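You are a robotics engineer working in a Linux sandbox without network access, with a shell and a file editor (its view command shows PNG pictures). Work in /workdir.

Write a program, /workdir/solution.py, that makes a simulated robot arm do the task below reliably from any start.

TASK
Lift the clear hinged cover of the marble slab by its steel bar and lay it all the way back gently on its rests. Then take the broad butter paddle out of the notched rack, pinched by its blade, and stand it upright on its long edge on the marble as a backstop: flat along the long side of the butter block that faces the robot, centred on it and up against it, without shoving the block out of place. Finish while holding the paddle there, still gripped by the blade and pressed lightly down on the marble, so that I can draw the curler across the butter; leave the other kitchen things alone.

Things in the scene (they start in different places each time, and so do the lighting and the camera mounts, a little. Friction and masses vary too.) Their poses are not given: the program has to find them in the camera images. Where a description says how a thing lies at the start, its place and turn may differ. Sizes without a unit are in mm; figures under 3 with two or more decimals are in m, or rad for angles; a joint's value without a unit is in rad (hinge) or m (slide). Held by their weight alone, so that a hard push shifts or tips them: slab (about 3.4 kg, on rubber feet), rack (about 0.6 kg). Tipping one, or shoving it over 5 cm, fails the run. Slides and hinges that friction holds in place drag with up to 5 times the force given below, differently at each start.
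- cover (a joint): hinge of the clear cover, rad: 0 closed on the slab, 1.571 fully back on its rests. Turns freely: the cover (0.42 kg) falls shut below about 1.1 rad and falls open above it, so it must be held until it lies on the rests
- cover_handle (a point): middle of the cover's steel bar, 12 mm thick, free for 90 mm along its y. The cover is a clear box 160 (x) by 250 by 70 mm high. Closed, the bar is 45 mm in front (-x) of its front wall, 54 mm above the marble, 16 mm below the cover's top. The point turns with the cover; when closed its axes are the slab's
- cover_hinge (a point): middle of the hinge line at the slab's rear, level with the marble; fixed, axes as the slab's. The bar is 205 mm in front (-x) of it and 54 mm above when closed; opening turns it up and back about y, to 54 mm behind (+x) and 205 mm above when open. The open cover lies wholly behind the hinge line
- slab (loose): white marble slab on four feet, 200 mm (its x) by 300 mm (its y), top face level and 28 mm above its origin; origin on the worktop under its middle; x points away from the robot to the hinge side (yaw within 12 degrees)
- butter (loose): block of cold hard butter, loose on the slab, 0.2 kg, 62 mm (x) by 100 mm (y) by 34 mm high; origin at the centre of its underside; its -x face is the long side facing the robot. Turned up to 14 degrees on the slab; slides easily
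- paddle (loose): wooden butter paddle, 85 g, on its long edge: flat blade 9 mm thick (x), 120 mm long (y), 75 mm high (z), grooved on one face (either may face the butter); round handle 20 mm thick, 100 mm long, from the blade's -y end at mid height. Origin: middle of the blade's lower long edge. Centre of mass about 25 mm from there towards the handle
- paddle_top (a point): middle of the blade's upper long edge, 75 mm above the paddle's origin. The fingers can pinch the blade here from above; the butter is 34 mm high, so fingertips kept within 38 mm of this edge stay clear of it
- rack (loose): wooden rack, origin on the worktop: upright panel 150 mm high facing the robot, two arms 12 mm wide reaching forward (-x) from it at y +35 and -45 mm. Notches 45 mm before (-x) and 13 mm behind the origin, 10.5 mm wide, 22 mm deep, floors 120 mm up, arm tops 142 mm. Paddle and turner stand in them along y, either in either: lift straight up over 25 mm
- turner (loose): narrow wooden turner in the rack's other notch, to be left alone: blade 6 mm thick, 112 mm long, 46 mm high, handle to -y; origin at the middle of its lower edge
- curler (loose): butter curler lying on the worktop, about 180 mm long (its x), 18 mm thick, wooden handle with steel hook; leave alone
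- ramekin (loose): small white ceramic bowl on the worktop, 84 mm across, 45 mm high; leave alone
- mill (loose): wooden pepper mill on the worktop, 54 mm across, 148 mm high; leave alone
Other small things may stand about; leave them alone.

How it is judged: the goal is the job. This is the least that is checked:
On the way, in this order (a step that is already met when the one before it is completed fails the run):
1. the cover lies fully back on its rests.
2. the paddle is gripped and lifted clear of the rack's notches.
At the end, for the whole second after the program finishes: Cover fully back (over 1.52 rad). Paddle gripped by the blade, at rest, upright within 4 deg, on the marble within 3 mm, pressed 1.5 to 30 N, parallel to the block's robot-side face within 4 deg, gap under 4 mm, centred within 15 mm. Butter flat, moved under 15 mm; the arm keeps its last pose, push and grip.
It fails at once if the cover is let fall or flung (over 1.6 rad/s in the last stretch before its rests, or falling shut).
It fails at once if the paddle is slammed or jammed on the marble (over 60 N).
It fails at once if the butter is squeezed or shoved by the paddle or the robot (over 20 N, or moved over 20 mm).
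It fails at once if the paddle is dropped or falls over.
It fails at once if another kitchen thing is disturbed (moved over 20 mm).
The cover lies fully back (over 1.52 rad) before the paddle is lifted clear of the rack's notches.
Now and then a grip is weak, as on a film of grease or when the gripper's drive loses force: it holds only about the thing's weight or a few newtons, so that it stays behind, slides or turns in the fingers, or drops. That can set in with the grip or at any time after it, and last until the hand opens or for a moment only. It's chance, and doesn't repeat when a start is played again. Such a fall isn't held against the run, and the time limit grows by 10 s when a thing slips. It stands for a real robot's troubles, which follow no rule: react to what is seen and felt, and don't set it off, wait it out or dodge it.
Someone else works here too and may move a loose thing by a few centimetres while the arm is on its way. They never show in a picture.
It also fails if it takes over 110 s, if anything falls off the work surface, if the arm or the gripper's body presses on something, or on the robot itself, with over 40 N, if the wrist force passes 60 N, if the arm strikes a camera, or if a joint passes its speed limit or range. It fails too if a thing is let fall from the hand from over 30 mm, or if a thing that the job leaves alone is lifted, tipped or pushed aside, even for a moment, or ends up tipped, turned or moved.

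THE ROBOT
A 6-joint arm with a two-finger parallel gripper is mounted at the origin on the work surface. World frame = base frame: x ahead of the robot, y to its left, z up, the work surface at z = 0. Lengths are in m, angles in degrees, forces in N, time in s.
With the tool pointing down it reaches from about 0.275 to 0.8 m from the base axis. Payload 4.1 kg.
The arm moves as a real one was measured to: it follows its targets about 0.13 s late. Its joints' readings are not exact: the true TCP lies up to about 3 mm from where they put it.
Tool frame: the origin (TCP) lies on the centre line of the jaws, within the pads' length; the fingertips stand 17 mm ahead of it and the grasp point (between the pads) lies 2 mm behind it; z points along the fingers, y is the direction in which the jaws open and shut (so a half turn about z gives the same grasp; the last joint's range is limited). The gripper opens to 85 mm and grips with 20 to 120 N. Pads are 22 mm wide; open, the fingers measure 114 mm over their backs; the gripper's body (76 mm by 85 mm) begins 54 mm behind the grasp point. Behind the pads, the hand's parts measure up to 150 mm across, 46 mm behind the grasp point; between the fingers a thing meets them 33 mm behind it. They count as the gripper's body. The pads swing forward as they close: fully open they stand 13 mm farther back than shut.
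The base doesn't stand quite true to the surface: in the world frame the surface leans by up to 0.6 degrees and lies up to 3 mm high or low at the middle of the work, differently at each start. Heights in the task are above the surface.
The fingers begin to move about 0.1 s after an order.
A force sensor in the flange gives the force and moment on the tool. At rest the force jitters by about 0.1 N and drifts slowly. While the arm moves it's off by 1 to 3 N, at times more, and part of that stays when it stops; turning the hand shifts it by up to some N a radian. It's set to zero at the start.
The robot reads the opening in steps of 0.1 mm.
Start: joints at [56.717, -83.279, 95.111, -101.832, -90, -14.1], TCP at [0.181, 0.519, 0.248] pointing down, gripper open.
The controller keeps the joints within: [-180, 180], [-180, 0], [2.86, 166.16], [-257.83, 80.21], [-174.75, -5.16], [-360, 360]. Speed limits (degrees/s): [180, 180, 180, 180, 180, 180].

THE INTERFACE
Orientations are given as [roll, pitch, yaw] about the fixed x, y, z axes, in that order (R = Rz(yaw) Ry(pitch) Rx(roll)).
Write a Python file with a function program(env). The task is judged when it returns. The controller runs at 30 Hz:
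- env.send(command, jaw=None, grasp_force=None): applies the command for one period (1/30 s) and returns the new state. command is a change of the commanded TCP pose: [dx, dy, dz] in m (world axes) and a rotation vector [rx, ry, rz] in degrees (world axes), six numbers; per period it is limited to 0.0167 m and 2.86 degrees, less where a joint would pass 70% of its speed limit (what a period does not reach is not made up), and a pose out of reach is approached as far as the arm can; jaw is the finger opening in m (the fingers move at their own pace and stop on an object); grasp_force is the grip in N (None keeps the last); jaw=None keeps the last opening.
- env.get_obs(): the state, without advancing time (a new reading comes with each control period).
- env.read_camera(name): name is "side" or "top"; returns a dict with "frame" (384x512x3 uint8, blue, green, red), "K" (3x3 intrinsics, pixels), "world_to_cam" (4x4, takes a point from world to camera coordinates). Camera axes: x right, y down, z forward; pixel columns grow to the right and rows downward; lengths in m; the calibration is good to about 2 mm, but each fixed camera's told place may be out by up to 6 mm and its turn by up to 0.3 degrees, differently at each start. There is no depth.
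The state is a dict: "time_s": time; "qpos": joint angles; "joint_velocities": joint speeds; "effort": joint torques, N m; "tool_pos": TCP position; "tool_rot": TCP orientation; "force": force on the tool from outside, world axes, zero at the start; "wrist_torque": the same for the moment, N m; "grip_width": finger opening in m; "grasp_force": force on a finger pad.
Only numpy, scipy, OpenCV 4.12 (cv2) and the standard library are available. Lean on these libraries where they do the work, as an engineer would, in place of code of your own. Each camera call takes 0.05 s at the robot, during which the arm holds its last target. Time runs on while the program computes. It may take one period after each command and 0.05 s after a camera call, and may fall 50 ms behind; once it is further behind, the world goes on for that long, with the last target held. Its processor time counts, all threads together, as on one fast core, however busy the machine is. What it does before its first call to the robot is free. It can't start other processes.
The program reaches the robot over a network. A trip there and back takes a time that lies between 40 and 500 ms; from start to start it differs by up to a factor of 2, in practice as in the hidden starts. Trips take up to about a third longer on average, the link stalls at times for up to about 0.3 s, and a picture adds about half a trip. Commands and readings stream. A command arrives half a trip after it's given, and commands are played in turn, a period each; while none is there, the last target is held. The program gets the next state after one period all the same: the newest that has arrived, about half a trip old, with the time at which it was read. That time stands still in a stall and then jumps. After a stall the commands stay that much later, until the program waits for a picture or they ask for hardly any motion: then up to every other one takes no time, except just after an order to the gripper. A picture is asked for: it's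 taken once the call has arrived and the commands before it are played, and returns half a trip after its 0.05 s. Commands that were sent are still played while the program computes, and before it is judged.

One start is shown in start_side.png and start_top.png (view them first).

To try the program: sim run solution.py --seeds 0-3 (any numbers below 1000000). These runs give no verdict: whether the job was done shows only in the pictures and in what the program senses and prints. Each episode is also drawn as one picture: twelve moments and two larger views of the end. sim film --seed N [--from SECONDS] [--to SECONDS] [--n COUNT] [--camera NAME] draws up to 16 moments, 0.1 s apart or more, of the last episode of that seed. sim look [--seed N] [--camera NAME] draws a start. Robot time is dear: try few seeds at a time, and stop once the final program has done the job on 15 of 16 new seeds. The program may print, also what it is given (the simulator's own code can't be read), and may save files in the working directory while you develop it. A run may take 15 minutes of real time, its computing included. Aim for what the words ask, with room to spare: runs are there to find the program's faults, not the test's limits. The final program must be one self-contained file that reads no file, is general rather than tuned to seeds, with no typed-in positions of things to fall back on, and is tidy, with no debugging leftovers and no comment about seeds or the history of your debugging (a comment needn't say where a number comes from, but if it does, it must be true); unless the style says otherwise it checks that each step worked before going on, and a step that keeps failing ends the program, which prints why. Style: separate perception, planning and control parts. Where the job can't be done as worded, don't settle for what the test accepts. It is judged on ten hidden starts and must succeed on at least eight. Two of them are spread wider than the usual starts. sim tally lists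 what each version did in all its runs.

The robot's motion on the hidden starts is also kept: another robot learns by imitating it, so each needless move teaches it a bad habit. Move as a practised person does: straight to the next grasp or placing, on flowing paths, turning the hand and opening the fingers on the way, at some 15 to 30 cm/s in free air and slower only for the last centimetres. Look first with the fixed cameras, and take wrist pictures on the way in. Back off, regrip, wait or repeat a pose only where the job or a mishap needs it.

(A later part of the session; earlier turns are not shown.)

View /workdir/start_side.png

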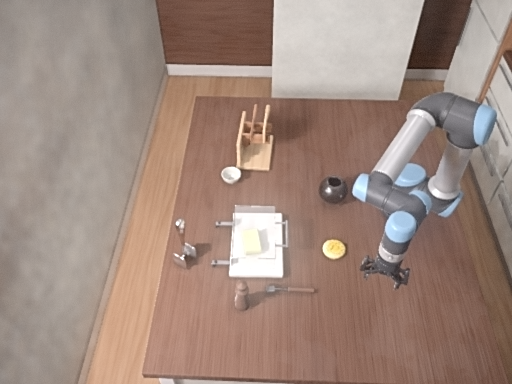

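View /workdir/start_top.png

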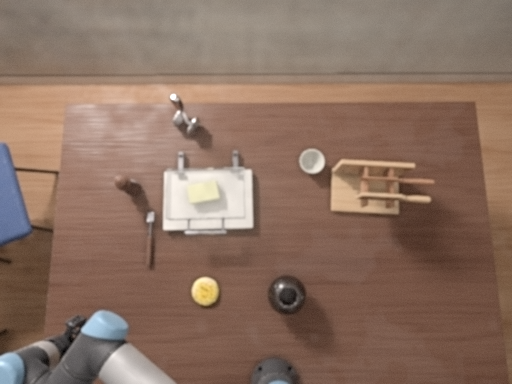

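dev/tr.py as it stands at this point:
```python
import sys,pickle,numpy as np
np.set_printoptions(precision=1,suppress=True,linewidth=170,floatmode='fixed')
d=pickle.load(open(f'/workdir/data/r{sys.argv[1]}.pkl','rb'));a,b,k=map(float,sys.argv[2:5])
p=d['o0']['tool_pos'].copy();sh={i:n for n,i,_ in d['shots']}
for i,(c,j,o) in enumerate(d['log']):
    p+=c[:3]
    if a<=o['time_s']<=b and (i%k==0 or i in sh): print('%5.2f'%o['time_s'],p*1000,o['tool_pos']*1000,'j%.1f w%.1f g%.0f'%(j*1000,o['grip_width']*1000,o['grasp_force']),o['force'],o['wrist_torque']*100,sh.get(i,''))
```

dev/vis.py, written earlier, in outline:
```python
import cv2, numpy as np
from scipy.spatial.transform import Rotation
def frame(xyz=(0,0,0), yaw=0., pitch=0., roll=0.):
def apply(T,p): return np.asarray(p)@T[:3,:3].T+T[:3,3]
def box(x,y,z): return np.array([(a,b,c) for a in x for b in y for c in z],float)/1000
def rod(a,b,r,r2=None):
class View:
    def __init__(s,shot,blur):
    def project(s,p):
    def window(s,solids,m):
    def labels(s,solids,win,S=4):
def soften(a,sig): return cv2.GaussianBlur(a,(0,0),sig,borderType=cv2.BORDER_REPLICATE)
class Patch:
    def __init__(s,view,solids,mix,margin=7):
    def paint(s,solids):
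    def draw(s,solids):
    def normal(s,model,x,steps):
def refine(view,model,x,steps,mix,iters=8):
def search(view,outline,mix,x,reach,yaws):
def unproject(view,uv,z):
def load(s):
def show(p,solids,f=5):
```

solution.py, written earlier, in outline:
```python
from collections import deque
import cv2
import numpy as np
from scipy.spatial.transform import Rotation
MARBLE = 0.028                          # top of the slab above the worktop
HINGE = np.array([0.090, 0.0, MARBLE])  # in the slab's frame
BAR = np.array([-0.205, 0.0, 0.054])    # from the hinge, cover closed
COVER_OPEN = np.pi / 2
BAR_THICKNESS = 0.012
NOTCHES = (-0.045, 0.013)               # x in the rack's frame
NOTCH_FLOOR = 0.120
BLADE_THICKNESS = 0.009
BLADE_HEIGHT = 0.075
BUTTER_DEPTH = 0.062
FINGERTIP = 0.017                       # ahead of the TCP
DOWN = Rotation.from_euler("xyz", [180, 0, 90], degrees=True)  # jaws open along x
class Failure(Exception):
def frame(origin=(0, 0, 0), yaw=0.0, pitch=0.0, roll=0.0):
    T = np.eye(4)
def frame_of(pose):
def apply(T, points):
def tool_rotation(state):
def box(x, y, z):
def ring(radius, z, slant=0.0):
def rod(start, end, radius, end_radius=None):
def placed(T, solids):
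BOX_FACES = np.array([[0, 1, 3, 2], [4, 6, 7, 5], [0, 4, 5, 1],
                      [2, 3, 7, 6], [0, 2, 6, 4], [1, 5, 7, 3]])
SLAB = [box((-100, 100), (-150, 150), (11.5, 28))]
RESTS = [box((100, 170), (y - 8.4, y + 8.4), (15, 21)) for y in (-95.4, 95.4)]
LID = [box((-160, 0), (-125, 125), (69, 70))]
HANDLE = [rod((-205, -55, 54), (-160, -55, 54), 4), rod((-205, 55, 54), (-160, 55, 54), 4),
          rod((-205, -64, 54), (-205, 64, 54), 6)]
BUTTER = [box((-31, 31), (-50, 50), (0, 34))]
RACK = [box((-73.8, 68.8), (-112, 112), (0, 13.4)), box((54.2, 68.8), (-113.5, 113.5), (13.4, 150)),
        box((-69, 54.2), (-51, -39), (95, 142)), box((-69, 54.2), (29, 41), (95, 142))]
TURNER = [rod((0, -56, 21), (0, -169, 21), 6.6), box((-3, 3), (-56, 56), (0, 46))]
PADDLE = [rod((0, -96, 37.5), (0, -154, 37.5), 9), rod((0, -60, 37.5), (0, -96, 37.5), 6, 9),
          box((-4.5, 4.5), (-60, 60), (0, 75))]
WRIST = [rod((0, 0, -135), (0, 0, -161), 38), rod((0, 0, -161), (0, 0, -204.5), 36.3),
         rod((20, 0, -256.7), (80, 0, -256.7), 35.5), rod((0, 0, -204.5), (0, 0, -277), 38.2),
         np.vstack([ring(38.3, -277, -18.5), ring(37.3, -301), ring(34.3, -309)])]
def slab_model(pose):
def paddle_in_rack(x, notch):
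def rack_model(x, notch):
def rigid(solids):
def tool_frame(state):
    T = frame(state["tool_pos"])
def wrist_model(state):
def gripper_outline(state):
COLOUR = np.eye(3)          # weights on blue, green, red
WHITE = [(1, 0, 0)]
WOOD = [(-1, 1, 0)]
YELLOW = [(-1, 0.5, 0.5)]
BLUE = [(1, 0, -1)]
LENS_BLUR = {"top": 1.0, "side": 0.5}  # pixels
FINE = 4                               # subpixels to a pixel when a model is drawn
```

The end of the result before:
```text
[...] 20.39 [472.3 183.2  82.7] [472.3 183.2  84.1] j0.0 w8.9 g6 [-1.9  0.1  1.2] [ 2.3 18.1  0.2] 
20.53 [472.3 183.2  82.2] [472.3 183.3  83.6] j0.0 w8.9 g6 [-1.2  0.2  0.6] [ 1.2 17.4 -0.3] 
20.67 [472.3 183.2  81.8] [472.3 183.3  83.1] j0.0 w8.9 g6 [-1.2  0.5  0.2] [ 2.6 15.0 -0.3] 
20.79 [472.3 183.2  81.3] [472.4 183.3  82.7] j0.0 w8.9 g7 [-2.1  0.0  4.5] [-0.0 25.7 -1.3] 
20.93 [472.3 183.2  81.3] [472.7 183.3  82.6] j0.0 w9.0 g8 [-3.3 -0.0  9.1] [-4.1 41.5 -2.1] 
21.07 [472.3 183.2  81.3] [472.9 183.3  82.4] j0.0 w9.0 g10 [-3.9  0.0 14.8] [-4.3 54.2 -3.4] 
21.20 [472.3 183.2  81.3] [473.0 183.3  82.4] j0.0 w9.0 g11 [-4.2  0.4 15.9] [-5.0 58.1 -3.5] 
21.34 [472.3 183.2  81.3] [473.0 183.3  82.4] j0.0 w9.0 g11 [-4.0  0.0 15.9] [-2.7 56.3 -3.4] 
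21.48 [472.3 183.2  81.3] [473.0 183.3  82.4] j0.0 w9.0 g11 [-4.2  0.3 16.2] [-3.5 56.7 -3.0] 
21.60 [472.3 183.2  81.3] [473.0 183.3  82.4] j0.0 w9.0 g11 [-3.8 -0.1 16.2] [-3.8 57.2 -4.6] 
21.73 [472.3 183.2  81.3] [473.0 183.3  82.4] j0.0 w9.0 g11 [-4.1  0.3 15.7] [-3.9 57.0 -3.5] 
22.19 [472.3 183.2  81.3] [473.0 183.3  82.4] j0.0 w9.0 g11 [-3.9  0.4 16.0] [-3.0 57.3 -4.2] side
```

```bash
cd /workdir/dev; python3 tr.py 1 4 30 4 | cut -c1-5,26-200
cat > sh.py <<'E'
import sys,pickle,cv2,numpy as np
rows=[]
for s in sys.argv[1:]:
    d=pickle.load(open(f'/workdir/data/r{s}.pkl','rb'));r=[]
    for n,i,c in d['shots'][1:][-5:]:
        P=d['log'][min(i,len(d['log'])-1)][2]['tool_pos']-[0,0,.02]
        p=c['K']@(c['world_to_cam']@np.r_[P,1])[:3];u,v=(p[:2]/p[2]).astype(int)+100
        im=np.pad(c['frame'],((100,100),(100,100),(0,0)))[v-45:v+65,u-50:u+45];im=np.uint8(np.clip(im*max(1,100/im.mean()),0,255))
        r.append(cv2.resize(im,None,fx=4,fy=4,interpolation=cv2.INTER_CUBIC))
    while len(r)<5:r.append(r[0]*0)
    rows.append(np.hstack(r))
cv2.imwrite('/tmp/a.png',np.vstack(rows))
E
python3 sh.py 0 1
```

View /tmp/a.png

```text
 4.07 [371.3 253.3  82.0] j0.0 w19.4 g0 [-0.9  2.3  1.6] [-13.2  91.6   3.2] 
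 4.19 [371.9 253.4  82.6] j0.0 w11.1 g21 [6.4 3.6 2.7] [ 21.8 -84.1  12.9] 
 4.33 [371.9 253.4  82.6] j0.0 w11.1 g21 [6.6 3.6 2.3] [ 20.5 -84.0  13.1] 
 4.47 [371.9 253.3  82.6] j0.0 w11.1 g21 [6.7 3.9 2.0] [ 19.7 -83.4  12.8] 
 4.60 [372.1 253.4  83.5] j0.0 w11.1 g21 [12.0  5.5 -5.0] [ 50.4 -75.1  34.2] 
 4.71 [373.6 253.7  88.6] j0.0 w11.1 g21 [10.4  3.7 -6.9] [ 35.2 -14.1  31.1] 
 4.86 [378.9 254.7 104.0] j0.0 w11.1 g22 [-6.8  0.4  0.3] [-57.2 258.9   0.3] 
 5.00 [388.3 256.5 124.7] j0.0 w11.1 g23 [-21.6  -5.1   8.0] [-125.2  443.1  -19.9] 
 5.12 [400.4 258.7 145.1] j0.0 w11.1 g22 [-11.7  -2.3   6.2] [-76.5 307.9  -6.8] 
 5.26 [415.5 261.5 165.4] j0.0 w11.1 g22 [-9.2  1.4  1.4] [-43.7 247.5   8.0] 
 5.39 [432.8 264.7 183.6] j0.0 w11.1 g21 [-3.0  1.7 -1.8] [ -6.6 151.0  17.4] 
 5.53 [452.1 268.2 199.6] j0.0 w11.1 g22 [-4.3  1.8  4.7] [ -2.6 175.3  22.8] 
 5.64 [470.4 271.5 211.6] j0.0 w11.1 g22 [-2.3  3.3  0.1] [ 11.1 166.3  27.5] 
 5.79 [495.5 276.1 224.1] j0.0 w11.1 g22 [-3.7  3.5  3.4] [ 19.2 137.5  27.5] 
 5.92 [519.0 280.4 232.1] j0.0 w11.1 g22 [-4.0  4.3  0.5] [ 25.1 130.2  30.1] 
 6.07 [544.7 285.1 237.5] j0.0 w11.1 g21 [-1.1  3.0  3.8] [ 41.3 119.2  32.7] 
 6.20 [566.8 289.1 239.4] j0.0 w11.1 g21 [-2.8  5.9  1.8] [ 50.0 118.7  38.0] 
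 6.32 [582.2 291.9 239.4] j0.0 w11.1 g21 [-1.4  5.1  1.5] [59.1 96.9 37.4] 
 6.47 [596.5 294.5 238.4] j0.0 w11.1 g21 [-0.8  4.5  0.5] [ 56.9 108.4  36.2] 
 6.60 [605.3 296.1 237.2] j0.0 w11.1 g21 [-0.9  4.8  1.0] [ 58.2 102.6  34.1] 
 6.72 [611.8 297.3 236.1] j11.1 w11.1 g21 [-1.1  3.5  2.0] [ 57.5 101.3  33.9] 
 6.87 [617.0 298.2 235.1] j14.6 w11.1 g21 [-0.0  5.7  1.1] [62.0 94.5 36.2] 
 7.00 [618.6 298.5 234.7] j20.4 w11.1 g21 [-0.3  4.8  1.7] [ 58.3 103.2  32.8] 
 7.12 [619.4 298.6 234.6] j26.2 w12.0 g0 [0.1 2.8 1.6] [14.7 47.0  9.4] 
 7.26 [621.3 298.6 234.2] j29.9 w17.3 g0 [0.1 1.3 0.2] [-5.9 42.7  2.0] 
 7.39 [623.4 299.0 233.7] j30.0 w23.1 g0 [-0.5  0.8  1.2] [-7.0 55.2  0.8] 
 7.53 [625.4 299.4 233.2] j30.6 w29.0 g0 [-0.6  1.8  0.6] [-7.7 53.8  2.3] 
 7.66 [626.1 299.5 233.0] j32.4 w30.0 g0 [-0.6  1.6  1.3] [-6.9 55.4  1.0] 
 7.80 [625.3 299.4 234.9] j34.6 w30.2 g0 [-0.1  1.5  1.5] [-8.3 54.7 -0.2] 
 7.92 [622.2 298.7 243.5] j35.8 w31.2 g0 [0.0 0.8 0.6] [-9.0 55.0  0.2] 
 8.05 [616.4 296.7 259.9] j36.0 w33.4 g0 [-1.0  3.9 -0.6] [-2.3 55.0  3.2] 
 8.20 [608.5 284.1 277.3] j36.0 w35.5 g0 [0.2 5.2 0.2] [ 6.2 54.4  6.1] 
 8.32 [603.0 259.7 283.0] j36.0 w36.0 g0 [-0.7  3.8  1.2] [ 1.8 51.4  1.4] 
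 8.45 [598.0 228.1 283.7] j36.0 w36.0 g0 [1.9 2.6 0.3] [-4.9 48.6 -0.0] 
 8.59 [592.5 190.4 283.4] j36.0 w36.0 g0 [-0.1  3.6  0.2] [-2.9 45.4 -0.6] 
 8.72 [587.2 154.8 283.0] j36.0 w36.0 g0 [ 1.0  1.9 -0.3] [-4.7 43.5  0.2] 
 8.87 [581.7 117.0 282.5] j36.0 w36.0 g0 [-0.6  0.9  0.3] [-2.8 39.6  0.8] 
 8.99 [576.8  83.6 282.1] j36.0 w36.0 g0 [0.5 1.3 0.1] [-2.6 36.3 -0.0] 
 9.13 [571.2  45.8 281.6] j36.0 w36.0 g0 [0.3 2.4 1.5] [ 0.3 33.0 -1.8] 
 9.26 [566.3  12.4 281.1] j36.0 w36.0 g0 [1.2 2.8 1.1] [-0.8 30.2  0.6] 
 9.38.5] [561.4 -20.9 280.7] j36.0 w36.0 g0 [-1.3  1.8  0.1] [-1.6 26.9  0.1] 
 9.53.1] [555.8 -58.7 280.3] j36.0 w36.0 g0 [-0.5  2.2 -0.4] [-0.3 24.0  0.4] 
 9.66.6] [550.6 -94.3 279.8] j36.0 w36.0 g0 [1.0 0.6 0.2] [ 0.8 20.1 -1.9] 
 9.79.2] [ 545.4 -129.9  279.4] j36.0 w36.0 g0 [1.0 0.2 2.3] [ 0.0 17.9  0.2] 
 9.93.7] [ 540.1 -165.5  279.0] j36.0 w36.0 g0 [ 0.4  1.7 -0.4] [ 2.1 15.1 -1.1] 
10.06.3] [ 534.9 -201.1  278.5] j36.0 w36.0 g0 [2.2 2.8 1.0] [ 0.0 10.7  0.6] 
10.20.4] [ 529.3 -239.0  278.1] j36.0 w36.0 g0 [1.2 2.2 1.8] [ 0.2  7.3 -0.8] 
10.33.3] [ 524.2 -273.9  277.0] j36.0 w36.0 g0 [ 2.6  0.2 -0.3] [-6.6  4.4 -1.8] 
10.46.0] [ 520.2 -300.7  270.8] j36.0 w36.0 g0 [1.7 0.5 1.3] [-13.9   2.8  -2.1] 
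10.90.0] [ 517.3 -318.2  247.1] j36.0 w36.0 g0 [1.9 1.5 0.8] [ 1.1 -1.1 -1.9] side
11.04.9] [ 517.3 -318.2  247.0] j36.0 w36.0 g0 [1.6 1.3 0.3] [ 0.9 -1.5 -1.8] 
11.18.8] [ 517.3 -318.2  247.0] j36.0 w36.0 g0 [1.8 1.5 0.3] [ 0.7 -1.0 -2.5] 
11.31.9] [ 517.3 -318.2  247.0] j35.8 w36.0 g0 [1.7 1.6 0.4] [ 1.0 -0.7 -2.4] 
11.45.7] [ 517.6 -318.3  245.7] j34.1 w36.0 g0 [1.6 0.8 0.7] [ 1.8 -0.9 -1.9] 
11.58.1] [ 518.4 -318.5  239.5] j30.6 w36.0 g0 [1.0 1.6 0.9] [ 0.7 -0.3 -1.3] 
11.72.5] [ 519.7 -318.7  227.5] j26.7 w35.1 g0 [ 1.3 -0.1  0.8] [ 1.1 -0.9 -0.6] 
11.85.6] [ 520.4 -318.8  213.2] j24.5 w32.1 g0 [0.3 0.9 1.9] [ 1.4 -1.9 -1.3] 
11.97.0] [ 520.5 -318.8  199.8] j24.0 w28.7 g0 [ 1.3 -0.6  0.9] [ 1.9 -0.6 -0.6] 
12.12.0] [ 520.5 -318.8  187.8] j21.4 w25.2 g0 [ 1.6  1.8 -0.7] [ 0.8 -0.5 -0.5] 
12.22.0] [ 520.5 -318.8  183.5] j9.0 w24.1 g0 [0.5 1.9 1.1] [ 1.8 -0.1  0.6] 
12.38.0] [ 520.5 -318.8  182.1] j0.3 w23.8 g0 [0.8 0.8 0.6] [ 1.7 -1.0 -0.5] 
12.51.0] [ 520.5 -318.8  182.0] j0.0 w16.3 g0 [0.8 1.1 1.1] [ 2.2 -1.6 -1.0] 
12.63.0] [ 520.6 -318.8  182.1] j0.0 w8.3 g50 [1.3 1.3 2.1] [  1.5 -17.3  -0.4] 
12.78.8] [ 520.6 -318.8  182.1] j0.0 w8.3 g49 [2.5 1.4 1.2] [  0.5 -50.8   5.7] 
12.92.2] [ 520.6 -318.8  182.0] j0.0 w8.9 g4 [1.7 1.4 0.9] [  0.3 -35.3   2.8] 
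13.05.4] [ 520.6 -318.8  182.7] j0.0 w9.0 g3 [1.6 1.3 0.6] [  0.2 -33.1   2.2] 
13.18.3] [ 520.5 -318.7  186.9] j0.0 w9.0 g3 [ 1.7  1.9 -0.5] [ -1.6 -30.4   2.8] 
13.32.5] [ 520.5 -318.8  198.9] j0.0 w9.0 g2 [ 2.4  2.6 -0.9] [ -0.4 -12.7   0.4] 
13.43.7] [ 520.5 -318.7  213.6] j0.0 w8.4 g0 [ 0.5  1.3 -0.6] [-1.5 -0.6 -1.9] 
13.58.0] [ 519.9 -314.1  233.3] j0.0 w0.0 g0 [-0.3 -0.4  0.2] [-14.9  -2.2  -1.7] 
13.71.0] [ 517.7 -297.6  243.3] j0.0 w0.0 g0 [ 0.7  0.1 -0.2] [-13.4  -2.4  -0.9] 
13.85.0] [ 513.3 -265.1  246.6] j0.0 w0.0 g0 [ 2.3  1.6 -2.1] [-3.0 -0.6 -1.4] 
13.97.0] [ 508.9 -232.2  247.0] j0.0 w0.0 g0 [1.6 1.1 0.9] [ 0.2 -0.9 -2.1] 
14.09.0] [ 504.6 -201.0  247.1] j0.0 w0.0 g0 [1.8 1.5 0.4] [-0.2 -0.2 -1.3] 
14.24 [ 499.1 -160.9  247.1] j0.0 w0.0 g0 [1.1 0.4 2.2] [ 1.2 -1.0 -1.7] 
14.38 [ 494.2 -125.2  247.1] j0.0 w0.0 g0 [0.5 0.6 1.1] [-0.2  0.4 -1.5] 
14.52 [489.0 -87.4 247.0] j0.0 w0.0 g0 [-0.2  2.6  0.0] [ 1.7  0.3 -0.6] 
14.65 [484.2 -52.7 245.9] j0.0 w0.0 g0 [1.5 0.4 0.3] [ 2.8  0.2 -1.9] 
14.78 [480.1 -22.9 241.4] j0.0 w0.0 g0 [ 3.1  1.5 -0.4] [ 3.7  0.2 -2.7] 
14.90 [476.3   4.0 233.3] j0.0 w0.0 g0 [1.7 0.5 0.4] [ 2.7  0.1 -1.1] 
15.05 [472.0  34.7 221.6] j0.0 w0.0 g0 [1.1 1.9 0.6] [ 1.0 -0.1 -1.6] 
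15.18 [468.3  61.8 211.0] j0.0 w0.0 g0 [ 1.0  1.0 -1.1] [ 0.9  0.1 -2.1] 
15.29 [465.2  83.8 202.4] j0.0 w0.0 g0 [ 0.1  1.9 -0.6] [ 1.1 -0.7 -1.5] 
15.45 [460.8 116.0 189.8] j0.0 w0.0 g0 [0.1 0.6 0.4] [ 0.7 -2.3 -3.4] 
15.53 [458.5 132.9 183.2] j0.0 w0.0 g0 [0.9 2.2 0.1] [ 0.3 -0.8 -1.9] 
15.71 [453.6 168.4 169.3] j0.0 w0.0 g0 [ 0.5  2.0 -1.2] [10.2 -2.4 -2.2] 
15.85 [450.4 190.7 160.6] j0.0 w0.0 g0 [1.0 0.9 1.1] [-5.7 -1.2 -0.7] 
15.98 [447.0 215.5 150.9] j0.0 w0.0 g0 [1.5 1.1 0.1] [ 5.0  0.0 -2.1] 
16.44 [442.3 248.1 138.0] j0.0 w0.0 g0 [1.4 1.2 0.1] [ 1.0 -1.2 -1.4] side
16.54 [442.3 248.2 138.0] j0.0 w0.0 g0 [1.1 1.1 0.4] [ 1.8 -0.2 -0.8] 
16.68 [442.3 248.3 138.0] j0.0 w0.0 g0 [1.4 1.2 0.2] [ 0.6 -0.5 -1.7] 
16.82 [442.3 248.3 137.9] j0.0 w0.0 g0 [0.7 1.2 0.5] [-0.4 -0.3 -2.3] 
16.95 [443.5 248.9 136.3] j0.0 w0.0 g0 [0.4 1.2 1.2] [-0.1  1.7 -0.3] 
17.08 [446.6 250.3 129.6] j0.0 w0.0 g0 [ 1.1  1.2 -0.0] [ 0.4 -0.4 -1.9] 
17.22 [449.9 251.4 117.8] j0.0 w0.0 g0 [ 1.2  1.9 -0.5] [ 2.3 -0.4 -1.9] 
17.35 [452.6 251.9 107.1] j0.0 w0.0 g0 [ 1.7  1.4 -1.7] [ 1.7 -0.7 -3.2] 
17.47 [455.0 252.3 102.0] j0.0 w0.0 g0 [1.9 2.0 0.4] [ 3.4 -0.9 -2.6] 
17.62 [458.2 252.8  99.5] j0.0 w0.0 g0 [ 0.8  2.4 -0.1] [ 1.8 -1.5 -0.7] 
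17.75 [460.2 253.1  98.4] j0.0 w0.0 g0 [1.4 2.4 0.5] [ 1.5 -1.2 -1.0] 
17.88 [460.9 253.3  98.0] j0.0 w0.0 g0 [1.5 2.5 1.0] [ 2.7 -0.8 -1.9] 
18.00 [461.1 253.3  97.7] j0.0 w0.0 g0 [1.0 2.5 0.9] [ 0.6 -0.2 -1.4] 
18.15 [461.1 253.3  96.9] j0.0 w0.0 g0 [1.3 1.7 0.4] [ 1.7  0.3 -2.2] 
18.28 [461.1 253.3  96.5] j0.0 w0.0 g0 [1.4 1.4 1.3] [ 1.6 -1.4 -2.0] 
18.41 [461.1 253.3  96.1] j0.0 w0.0 g0 [1.4 1.1 0.9] [ 1.5 -1.4 -1.4] 
18.54 [461.1 253.3  95.4] j0.0 w0.0 g0 [0.9 1.7 0.7] [ 1.7 -0.6 -0.6] 
18.68 [461.1 253.3  95.0] j0.0 w0.0 g0 [1.4 1.3 0.2] [ 2.0 -1.6 -3.2] 
18.81 [461.1 253.3  94.4] j0.0 w0.0 g0 [1.7 1.5 0.1] [ 0.6  0.2 -2.8] 
18.93 [461.1 253.3  93.9] j0.0 w0.0 g0 [1.4 1.0 0.9] [ 0.6  0.4 -2.0] 
19.07 [461.1 253.3  93.4] j0.0 w0.0 g0 [1.6 0.6 0.3] [-0.1 -0.7 -2.6] 
19.22 [461.1 253.3  92.8] j0.0 w0.0 g0 [1.6 0.8 0.6] [ 1.1 -0.8 -0.8] 
19.35 [461.1 253.3  92.3] j0.0 w0.0 g0 [1.9 1.7 0.2] [ 0.8 -1.0 -2.0] 
19.46 [461.1 253.3  91.9] j0.0 w0.0 g0 [2.2 1.1 0.4] [ 0.2 -0.4 -2.0] 
19.61 [461.1 253.3  91.2] j0.0 w0.0 g0 [1.4 1.3 0.4] [ 1.0 -1.5 -1.3] 
19.75 [461.1 253.3  90.7] j0.0 w0.0 g0 [1.0 1.0 0.2] [-0.2 -1.2 -1.1] 
19.86 [461.1 253.3  90.3] j0.0 w0.0 g0 [ 1.3  1.0 -0.0] [-0.1 -0.1 -2.0] 
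20.02 [461.1 253.3  89.6] j0.0 w0.0 g0 [1.2 1.4 0.1] [ 1.1  0.2 -1.3] 
20.15 [461.1 253.3  89.1] j0.0 w0.0 g0 [ 0.9  1.4 -0.1] [ 0.8 -0.2 -1.4] 
20.27 [461.1 253.3  88.7] j0.0 w0.0 g0 [1.2 1.9 0.2] [ 0.8 -0.4 -2.3] 
20.41 [461.1 253.3  88.1] j0.0 w0.0 g0 [ 1.5  1.9 -0.3] [ 0.0 -0.9 -1.0] 
20.53 [461.1 253.3  87.6] j0.0 w0.0 g0 [1.6 1.5 0.2] [ 1.8 -1.4 -2.4] 
20.68 [461.1 253.3  87.1] j0.0 w0.0 g0 [1.7 0.9 0.8] [ 1.2 -0.5 -3.0] 
20.82 [461.1 253.3  86.5] j0.0 w0.0 g0 [1.3 0.8 0.7] [ 1.6 -0.9 -2.7] 
20.95 [461.1 253.3  86.0] j0.0 w0.0 g0 [1.2 0.9 0.2] [ 0.8 -0.6 -1.5] 
21.07 [461.1 253.3  85.5] j0.0 w0.0 g0 [1.2 0.9 0.7] [ 1.4 -0.5 -2.4] 
21.21 [461.1 253.3  84.9] j0.0 w0.0 g0 [1.9 1.1 0.3] [-0.5 -1.1 -3.1] 
21.35 [461.1 253.3  84.4] j0.0 w0.0 g0 [1.3 1.7 0.3] [ 2.0 -0.8 -2.7] 
21.48 [461.1 253.3  83.9] j0.0 w0.0 g0 [1.2 2.0 0.4] [ 2.3 -0.5 -1.9] 
21.61 [461.1 253.3  83.4] j0.0 w0.0 g0 [1.4 1.5 1.1] [ 1.5 -1.1 -2.5] 
21.75 [461.1 253.3  82.8] j0.0 w0.0 g0 [1.5 1.8 0.7] [ 2.3 -1.7 -2.1] 
21.88 [461.1 253.3  82.3] j0.0 w0.0 g0 [1.5 2.2 0.7] [ 2.0 -0.7 -1.7] 
22.00 [461.1 253.3  81.8] j0.0 w0.0 g0 [1.2 1.6 0.3] [ 0.9 -0.3 -1.9] 
22.15 [461.1 253.3  81.2] j0.0 w0.0 g0 [1.3 1.9 0.5] [ 1.3 -1.0 -2.6] 
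22.27 [461.1 253.3  80.7] j0.0 w0.0 g0 [2.0 1.3 0.9] [ 2.3 -1.4 -2.8] 
22.42 [461.1 253.3  80.2] j0.0 w0.0 g0 [1.2 1.8 0.6] [ 2.1 -1.3 -1.4] 
22.55 [461.3 253.3  79.9] j0.0 w-0.0 g3 [-0.1  1.3  6.7] [-11.6  32.0  -2.1] 
22.68 [461.5 253.4  79.7] j0.0 w-0.0 g5 [-0.8  1.3 12.0] [-18.1  50.4  -0.9] 
22.81 [461.7 253.4  79.6] j0.0 w-0.0 g8 [-1.1  1.1 16.2] [-27.0  67.3  -2.3] 
22.94 [461.8 253.4  79.6] j0.0 w-0.0 g8 [-1.1  1.4 16.6] [-26.6  70.1  -2.1] 
23.07 [461.8 253.4  79.6] j0.0 w-0.0 g8 [-1.3  1.5 17.2] [-27.7  70.8  -2.4] 
23.22 [461.8 253.5  79.6] j0.0 w-0.0 g8 [-1.2  0.8 16.8] [-27.3  70.6  -2.4] 
23.35 [461.8 253.5  79.6] j0.0 w-0.0 g8 [-1.5  1.0 17.0] [-27.4  71.1  -2.1] 
23.47 [461.8 253.4  79.6] j0.0 w-0.0 g8 [-1.5  1.1 17.2] [-27.7  71.3  -2.1] 
23.93 [461.8 253.5  79.6] j0.0 w-0.0 g8 [-1.5  1.1 16.9] [-27.3  70.5  -2.0] side
```

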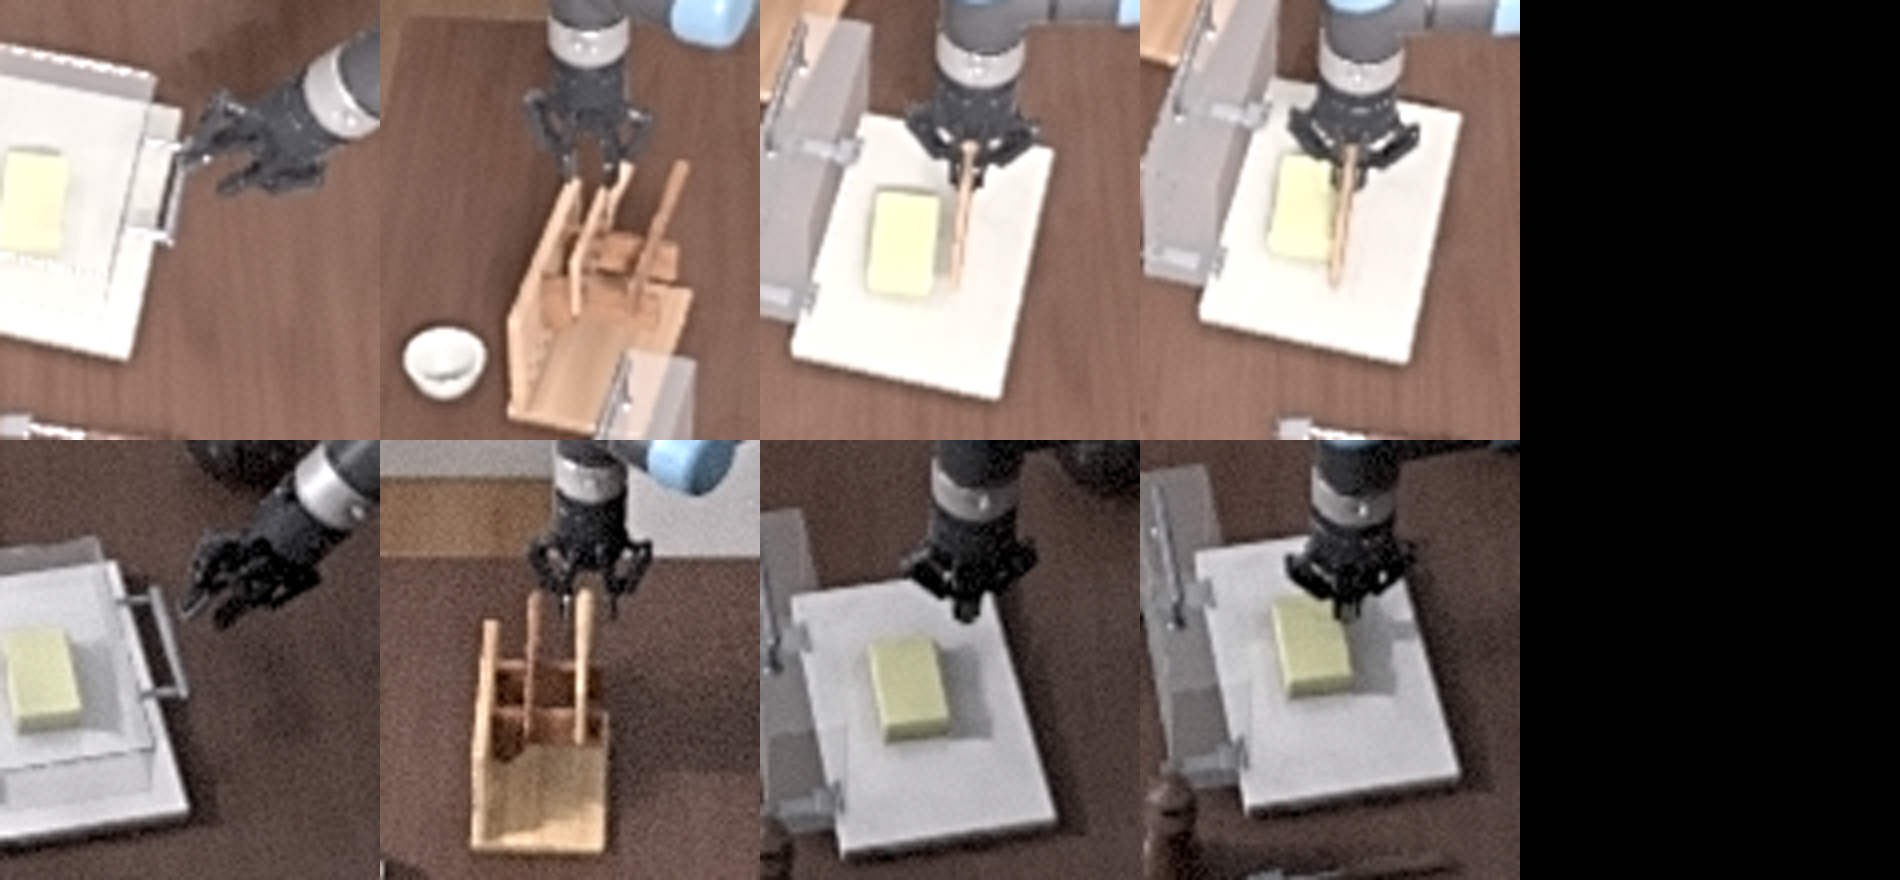

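```bash
cd /workdir/dev; cat > t2.py <<'E'
import sys,pickle,time;sys.path.insert(0,'/workdir')
from solution import *
np.set_printoptions(precision=1,suppress=True,linewidth=170)
def mm(x): return np.r_[x[:2]*1000,np.degrees(x[3])]
d=pickle.load(open('/workdir/data/r0.pkl','rb'))
sl,r,n=survey(View('top',d['shots'][0][2]))
ims=[]
for k in (1,2,3):
    _,i,c=d['shots'][k];v=View('side',c);align_to_hand(v,d['log'][i][2])
    if k==1: sl=locate_slab(v,sl)
    else: v.hide(placed(frame_of(sl)@frame(HINGE,pitch=COVER_OPEN),[box((-160,0),(-125,125),(0,70))]+HANDLE))
    x=locate_rack(v,r,n);print(mm(x),x[4:]*1000)
    p=Patch(v,rack_model(x,n),COLOUR);p.explain(rack_model(x,n))
    im=np.hstack([p.image*(.5+.5*p.free[...,None]),p.draw(rack_model(x,n))]);ims.append(cv2.resize(np.uint8(im.clip(0,255)),None,fx=5,fy=5))
import vis;cv2.imwrite('/tmp/a.png',vis.tile(ims,3))
E
python3 t2.py
```

View /tmp/a.png

```text
[ 653.3 -137.2  -11. ] [  1.3 -12.8   0. ]
[ 652.  -140.8  -11. ] [  0.7 -11.    0. ]
[ 662.6 -135.2  -16.8] [18.4 -4.3  0. ]
```

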